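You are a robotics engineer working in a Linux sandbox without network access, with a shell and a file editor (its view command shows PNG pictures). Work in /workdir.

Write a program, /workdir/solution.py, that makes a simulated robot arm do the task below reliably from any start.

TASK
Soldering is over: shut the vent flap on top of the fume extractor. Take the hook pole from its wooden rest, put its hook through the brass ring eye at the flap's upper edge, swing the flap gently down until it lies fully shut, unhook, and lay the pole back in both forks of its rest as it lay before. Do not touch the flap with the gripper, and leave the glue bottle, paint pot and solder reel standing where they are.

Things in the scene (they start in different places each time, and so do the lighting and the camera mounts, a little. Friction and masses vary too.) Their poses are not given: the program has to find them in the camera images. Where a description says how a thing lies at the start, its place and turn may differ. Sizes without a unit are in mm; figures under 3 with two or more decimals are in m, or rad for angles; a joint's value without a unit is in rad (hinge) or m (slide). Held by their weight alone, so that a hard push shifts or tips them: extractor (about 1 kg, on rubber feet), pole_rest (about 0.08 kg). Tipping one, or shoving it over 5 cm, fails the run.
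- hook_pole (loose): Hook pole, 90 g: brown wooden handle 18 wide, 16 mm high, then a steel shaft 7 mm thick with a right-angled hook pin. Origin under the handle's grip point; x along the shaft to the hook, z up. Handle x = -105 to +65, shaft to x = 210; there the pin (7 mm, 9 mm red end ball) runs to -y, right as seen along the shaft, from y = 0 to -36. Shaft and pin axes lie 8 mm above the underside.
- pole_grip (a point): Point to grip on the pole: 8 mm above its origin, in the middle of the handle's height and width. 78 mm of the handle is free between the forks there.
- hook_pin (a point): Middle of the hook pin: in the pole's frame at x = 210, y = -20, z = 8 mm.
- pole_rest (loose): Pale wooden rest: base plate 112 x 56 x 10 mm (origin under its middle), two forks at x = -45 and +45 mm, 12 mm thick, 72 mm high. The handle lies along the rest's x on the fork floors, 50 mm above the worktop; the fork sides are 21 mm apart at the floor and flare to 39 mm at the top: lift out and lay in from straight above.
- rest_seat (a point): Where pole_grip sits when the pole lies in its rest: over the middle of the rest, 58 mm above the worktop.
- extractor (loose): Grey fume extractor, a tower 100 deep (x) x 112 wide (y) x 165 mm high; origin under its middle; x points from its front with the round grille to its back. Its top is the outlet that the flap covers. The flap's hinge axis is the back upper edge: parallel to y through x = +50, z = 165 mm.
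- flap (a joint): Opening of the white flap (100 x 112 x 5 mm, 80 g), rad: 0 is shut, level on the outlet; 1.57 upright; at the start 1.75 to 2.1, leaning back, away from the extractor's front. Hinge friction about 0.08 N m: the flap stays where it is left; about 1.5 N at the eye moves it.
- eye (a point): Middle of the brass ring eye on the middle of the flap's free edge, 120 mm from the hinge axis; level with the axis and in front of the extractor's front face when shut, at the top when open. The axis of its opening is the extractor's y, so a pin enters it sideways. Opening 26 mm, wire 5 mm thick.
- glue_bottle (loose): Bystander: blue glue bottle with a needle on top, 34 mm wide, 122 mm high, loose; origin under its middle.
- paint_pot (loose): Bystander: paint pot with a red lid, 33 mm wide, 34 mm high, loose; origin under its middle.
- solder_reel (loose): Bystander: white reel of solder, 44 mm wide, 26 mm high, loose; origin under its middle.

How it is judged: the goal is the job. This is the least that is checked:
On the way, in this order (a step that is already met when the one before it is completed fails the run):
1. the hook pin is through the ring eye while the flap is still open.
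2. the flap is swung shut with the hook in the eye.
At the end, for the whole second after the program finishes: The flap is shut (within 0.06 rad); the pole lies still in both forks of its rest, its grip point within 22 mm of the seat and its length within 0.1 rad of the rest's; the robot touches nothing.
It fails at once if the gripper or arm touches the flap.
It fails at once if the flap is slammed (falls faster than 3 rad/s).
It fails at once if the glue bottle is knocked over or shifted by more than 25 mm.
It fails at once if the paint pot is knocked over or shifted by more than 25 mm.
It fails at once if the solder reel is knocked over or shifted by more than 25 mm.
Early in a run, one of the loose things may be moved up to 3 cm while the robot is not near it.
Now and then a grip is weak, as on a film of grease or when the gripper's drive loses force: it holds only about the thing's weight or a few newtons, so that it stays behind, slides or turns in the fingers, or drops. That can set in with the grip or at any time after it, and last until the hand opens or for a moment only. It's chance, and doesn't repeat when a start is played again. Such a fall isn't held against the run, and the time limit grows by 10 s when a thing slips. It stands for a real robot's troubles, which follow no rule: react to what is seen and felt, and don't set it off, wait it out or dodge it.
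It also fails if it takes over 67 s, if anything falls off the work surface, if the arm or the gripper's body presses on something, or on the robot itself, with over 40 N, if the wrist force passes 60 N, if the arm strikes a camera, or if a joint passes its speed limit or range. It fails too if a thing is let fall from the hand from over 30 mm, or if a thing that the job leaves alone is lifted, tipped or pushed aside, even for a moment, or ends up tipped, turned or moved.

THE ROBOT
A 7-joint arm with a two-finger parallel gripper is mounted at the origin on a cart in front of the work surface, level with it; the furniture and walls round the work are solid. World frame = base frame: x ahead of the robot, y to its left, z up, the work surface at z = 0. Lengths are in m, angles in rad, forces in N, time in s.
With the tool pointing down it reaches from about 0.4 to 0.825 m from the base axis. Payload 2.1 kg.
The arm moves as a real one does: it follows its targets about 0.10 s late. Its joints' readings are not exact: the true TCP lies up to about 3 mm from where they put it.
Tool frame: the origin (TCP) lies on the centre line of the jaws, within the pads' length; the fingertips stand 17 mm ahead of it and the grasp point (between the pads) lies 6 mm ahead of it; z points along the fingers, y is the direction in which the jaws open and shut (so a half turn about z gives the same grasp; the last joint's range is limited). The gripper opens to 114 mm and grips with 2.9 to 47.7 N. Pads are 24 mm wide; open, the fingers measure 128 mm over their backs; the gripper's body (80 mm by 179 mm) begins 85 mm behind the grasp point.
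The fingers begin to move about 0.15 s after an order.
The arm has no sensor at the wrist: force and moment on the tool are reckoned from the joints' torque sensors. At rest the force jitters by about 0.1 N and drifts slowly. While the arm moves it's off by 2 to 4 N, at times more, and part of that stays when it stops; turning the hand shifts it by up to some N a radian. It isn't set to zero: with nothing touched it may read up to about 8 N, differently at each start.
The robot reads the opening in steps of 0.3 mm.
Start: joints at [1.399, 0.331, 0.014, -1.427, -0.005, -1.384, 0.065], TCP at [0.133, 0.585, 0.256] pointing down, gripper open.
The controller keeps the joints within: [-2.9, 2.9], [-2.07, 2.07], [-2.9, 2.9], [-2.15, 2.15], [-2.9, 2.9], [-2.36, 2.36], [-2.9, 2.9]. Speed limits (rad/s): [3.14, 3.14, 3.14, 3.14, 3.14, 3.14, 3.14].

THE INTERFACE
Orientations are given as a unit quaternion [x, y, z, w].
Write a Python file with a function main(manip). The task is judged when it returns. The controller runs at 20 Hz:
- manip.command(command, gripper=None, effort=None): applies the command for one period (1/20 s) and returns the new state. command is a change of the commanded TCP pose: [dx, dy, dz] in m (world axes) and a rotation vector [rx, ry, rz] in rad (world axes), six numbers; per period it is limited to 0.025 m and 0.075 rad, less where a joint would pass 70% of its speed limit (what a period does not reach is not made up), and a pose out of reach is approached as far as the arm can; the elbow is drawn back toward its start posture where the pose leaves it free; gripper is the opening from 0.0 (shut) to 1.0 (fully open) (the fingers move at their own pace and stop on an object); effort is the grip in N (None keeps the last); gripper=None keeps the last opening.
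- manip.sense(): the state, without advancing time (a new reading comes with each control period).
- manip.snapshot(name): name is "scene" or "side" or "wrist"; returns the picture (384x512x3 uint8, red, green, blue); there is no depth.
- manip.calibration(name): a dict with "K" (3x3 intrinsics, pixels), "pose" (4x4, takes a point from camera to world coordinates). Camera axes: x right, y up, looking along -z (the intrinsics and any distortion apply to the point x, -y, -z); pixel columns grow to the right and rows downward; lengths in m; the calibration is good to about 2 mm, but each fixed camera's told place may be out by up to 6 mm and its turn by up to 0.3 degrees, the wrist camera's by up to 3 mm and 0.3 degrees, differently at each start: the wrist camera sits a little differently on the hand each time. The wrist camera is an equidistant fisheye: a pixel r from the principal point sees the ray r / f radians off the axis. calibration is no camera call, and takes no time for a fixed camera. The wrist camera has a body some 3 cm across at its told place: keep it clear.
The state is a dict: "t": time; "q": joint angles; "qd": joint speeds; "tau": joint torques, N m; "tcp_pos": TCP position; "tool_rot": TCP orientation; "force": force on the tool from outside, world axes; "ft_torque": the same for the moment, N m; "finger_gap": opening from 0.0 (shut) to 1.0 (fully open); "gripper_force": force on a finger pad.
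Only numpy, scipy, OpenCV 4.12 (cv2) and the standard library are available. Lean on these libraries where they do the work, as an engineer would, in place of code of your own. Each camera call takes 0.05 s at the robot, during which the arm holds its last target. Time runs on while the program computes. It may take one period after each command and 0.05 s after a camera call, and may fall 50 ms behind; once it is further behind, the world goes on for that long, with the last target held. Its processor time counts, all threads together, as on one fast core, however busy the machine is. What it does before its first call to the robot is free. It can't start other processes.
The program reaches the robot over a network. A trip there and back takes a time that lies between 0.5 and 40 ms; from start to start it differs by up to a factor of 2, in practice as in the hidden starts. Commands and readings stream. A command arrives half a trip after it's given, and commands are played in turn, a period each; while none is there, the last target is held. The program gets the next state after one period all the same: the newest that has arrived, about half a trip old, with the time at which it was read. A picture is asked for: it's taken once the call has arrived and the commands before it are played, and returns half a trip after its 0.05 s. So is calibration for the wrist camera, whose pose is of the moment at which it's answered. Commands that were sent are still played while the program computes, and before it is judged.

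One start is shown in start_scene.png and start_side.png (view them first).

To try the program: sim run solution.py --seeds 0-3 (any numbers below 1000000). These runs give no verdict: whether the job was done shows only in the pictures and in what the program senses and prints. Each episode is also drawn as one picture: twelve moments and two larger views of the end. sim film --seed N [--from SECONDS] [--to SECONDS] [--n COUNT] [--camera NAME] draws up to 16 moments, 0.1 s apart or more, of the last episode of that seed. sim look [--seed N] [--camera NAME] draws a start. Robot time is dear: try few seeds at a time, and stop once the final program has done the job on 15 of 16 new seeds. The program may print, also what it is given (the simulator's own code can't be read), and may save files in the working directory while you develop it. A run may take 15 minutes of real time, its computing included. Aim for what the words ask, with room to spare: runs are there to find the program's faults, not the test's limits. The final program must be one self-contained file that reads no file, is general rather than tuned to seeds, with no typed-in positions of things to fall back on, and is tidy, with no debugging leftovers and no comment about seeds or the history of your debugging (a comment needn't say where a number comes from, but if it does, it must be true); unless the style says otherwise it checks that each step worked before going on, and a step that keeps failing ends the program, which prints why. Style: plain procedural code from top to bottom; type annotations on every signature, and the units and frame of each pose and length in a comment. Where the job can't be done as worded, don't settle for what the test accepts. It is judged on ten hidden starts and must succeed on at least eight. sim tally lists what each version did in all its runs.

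```bash
cd /workdir; ls -la; sim --help; python3 -c "import sys,numpy,scipy,cv2;print(sys.version,numpy.__version__,scipy.__version__,cv2.__version__)"; nproc
```

View /workdir/start_scene.png

View /workdir/start_side.png

```text
total 684
drwxr-xr-x  3 agent agent   4096 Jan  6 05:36 .
drwxr-xr-x 23 root  root    4096 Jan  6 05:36 ..
drwxr-xr-x  2 agent agent   4096 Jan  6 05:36 pics
-rw-r--r--  1 agent agent 335377 Jan  1  1970 start_scene.png
-rw-r--r--  1 agent agent 349073 Jan  1  1970 start_side.png
usage: sim [-h] {run,look,film,tally} ...

positional arguments:
  {run,look,film,tally}

options:
  -h, --help            show this help message and exit
3.13.15 (main, Aug  5 2026, 12:25:43) [GCC 15.3.0] 2.3.5 1.16.1 4.12.0
4
```

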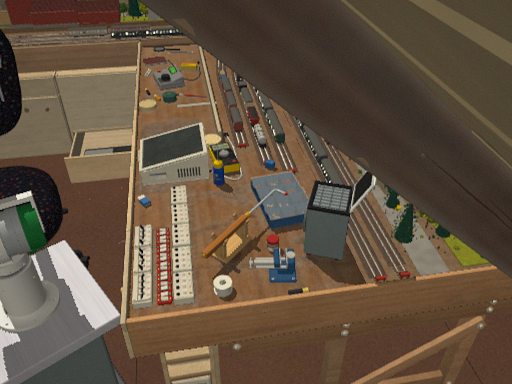

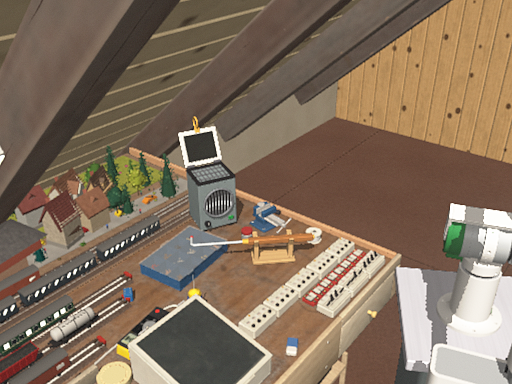

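```bash
cd /workdir; for c in run look film tally; do sim $c --help; done; sim tally; ls pics; for s in 1 2 3; do sim look --seed $s; done
```

```text
usage: sim run [-h] [--seeds SEEDS] [--film] program

positional arguments:
  program

options:
  -h, --help     show this help message and exit
  --seeds SEEDS
  --film
usage: sim look [-h] [--seed SEED] [--camera CAMERA]

options:
  -h, --help       show this help message and exit
  --seed SEED
  --camera CAMERA
usage: sim film [-h] [--seed SEED] [--from START] [--to STOP] [--n N]
                [--camera CAMERA]

options:
  -h, --help       show this help message and exit
  --seed SEED
  --from START
  --to STOP
  --n N
  --camera CAMERA
usage: sim tally [-h] [program]

positional arguments:
  program

options:
  -h, --help  show this help message and exit
no runs yet
picture: /workdir/pics/look_1.png
picture: /workdir/pics/look_2.png
picture: /workdir/pics/look_3.png
```

View /workdir/pics/look_1.png

View /workdir/pics/look_2.png

View /workdir/pics/look_3.png

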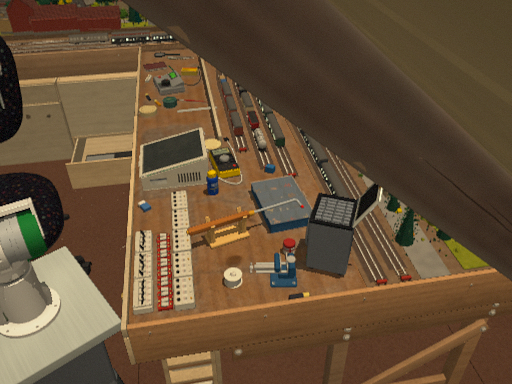

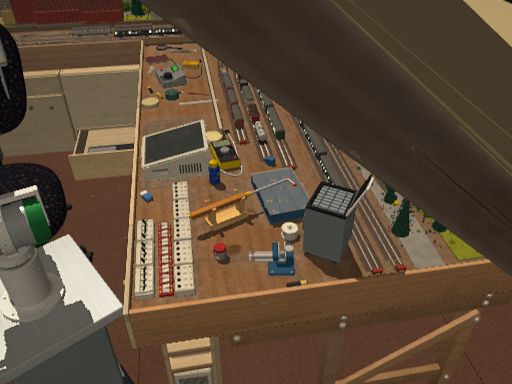

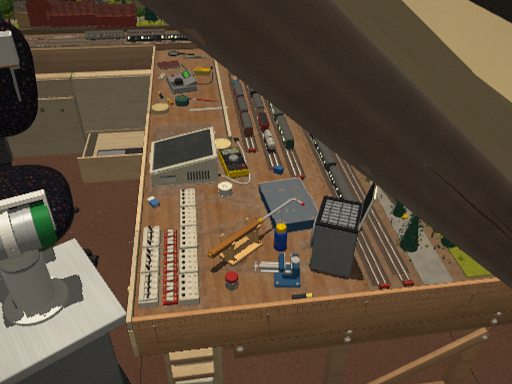

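```bash
cd /workdir; mkdir -p d; cat > probe.py <<'E'
import numpy as np, cv2, pickle, time
def main(manip):
    np.set_printoptions(precision=4,suppress=True)
    s=manip.sense(); print(s)
    out={}
    for n in ("scene","side","wrist"):
        c=manip.calibration(n); im=manip.snapshot(n); print(n,c)
        out[n]=(im,c)
        cv2.imwrite(f"d/p_{n}.png",cv2.resize(im[...,::-1],None,fx=2,fy=2,interpolation=cv2.INTER_CUBIC))
    pickle.dump(out,open("d/p0.pkl","wb"))
    print(manip.sense())
E
sim run probe.py --seeds 0; sim tally
```

```text
seed 0: ran (1.47 s)
  peaks (forces smoothed over 0.04 s; joint_speed as a share of its limit): {'wrist_N': 0.02, 'joint_speed': 0.0}
  printed:
    {'t': 0.0, 'q': array([ 1.3978,  0.3348,  0.0172, -1.4273, -0.0001, -1.3803,  0.0656]), 'qd': array([-0.0013, -0.0005, -0.0011,  0.0004,  0.0011,  0.0015,  0.0002]), 'tau': array([  1.1145, -21.0501,  -0.0808,  12.9675,   0.1467,  -0.6029,
            -0.0518]), 'tcp_pos': array([0.1304, 0.587 , 0.2527]), 'tool_rot': array([ 0.7812,  0.6243, -0.0021, -0.0018]), 'force': array([ 1.9965,  1.734 , -2.7702]), 'ft_torque': array([ 0.2297, -0.4613, -0.1238]), 'gripper_force': 0.0, 'finger_gap': 1.0000176149374669}
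    scene {'K': array([[461.57  ,   0.    , 260.6734],
           [  0.    , 461.57  , 184.0628],
           [  0.    ,   0.    ,   1.    ]]), 'pose': array([[ 0.7533,  0.4076, -0.5161, -0.0522],
           [-0.6571,  0.4342, -0.6162, -0.8773],
           [-0.027 ,  0.8033,  0.5949,  0.8522],
           [ 0.    ,  0.    ,  0.    ,  1.    ]])}
    side {'K': array([[529.8008,   0.    , 249.8977],
           [  0.    , 529.8008, 197.0665],
           [  0.    ,   0.    ,   1.    ]]), 'pose': array([[-0.983 ,  0.0798, -0.1656,  0.3198],
           [-0.1834, -0.4854,  0.8549,  0.9617],
           [-0.0122,  0.8707,  0.4917,  0.8319],
           [ 0.    ,  0.    ,  0.    ,  1.    ]])}
    wrist {'K': array([[301.816 ,   0.    , 254.3938],
           [  0.    , 301.816 , 191.1896],
           [  0.    ,   0.    ,   1.    ]]), 'pose': array([[ 0.9753,  0.2143,  0.0541,  0.1535],
           [-0.2209,  0.9513,  0.2148,  0.6482],
           [-0.0054, -0.2214,  0.9752,  0.415 ],
           [ 0.    ,  0.    ,  0.    ,  1.    ]])}
    {'t': 0.175, 'q': array([ 1.3978,  0.3348,  0.0172, -1.4272, -0.0001, -1.3803,  0.0656]), 'qd': array([-0.0001,  0.001 , -0.0001, -0.0001, -0.0006,  0.0005,  0.001 ]), 'tau': array([  1.1553, -20.9873,  -0.0533,  12.9474,   0.1292,  -0.5837,
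            -0.0231]), 'tcp_pos': array([0.1304, 0.587 , 0.2528]), 'tool_rot': array([ 0.7812,  0.6243, -0.0021, -0.0018]), 'force': array([ 2.0602,  1.6155, -2.6095]), 'ft_torque': array([ 0.2084, -0.4627, -0.1147]), 'gripper_force': 0.0, 'finger_gap': 1.0000176149374669}
1 run
version 1, probe.py: 1 runs, on seeds 0; peak wrist force 0 N, highest fall 0 mm, largest shift of a thing to be left alone 0 mm
The program as it stands hasn't run.
```

View /workdir/d/p_wrist.png

View /workdir/d/p_side.png

View /workdir/d/p_scene.png

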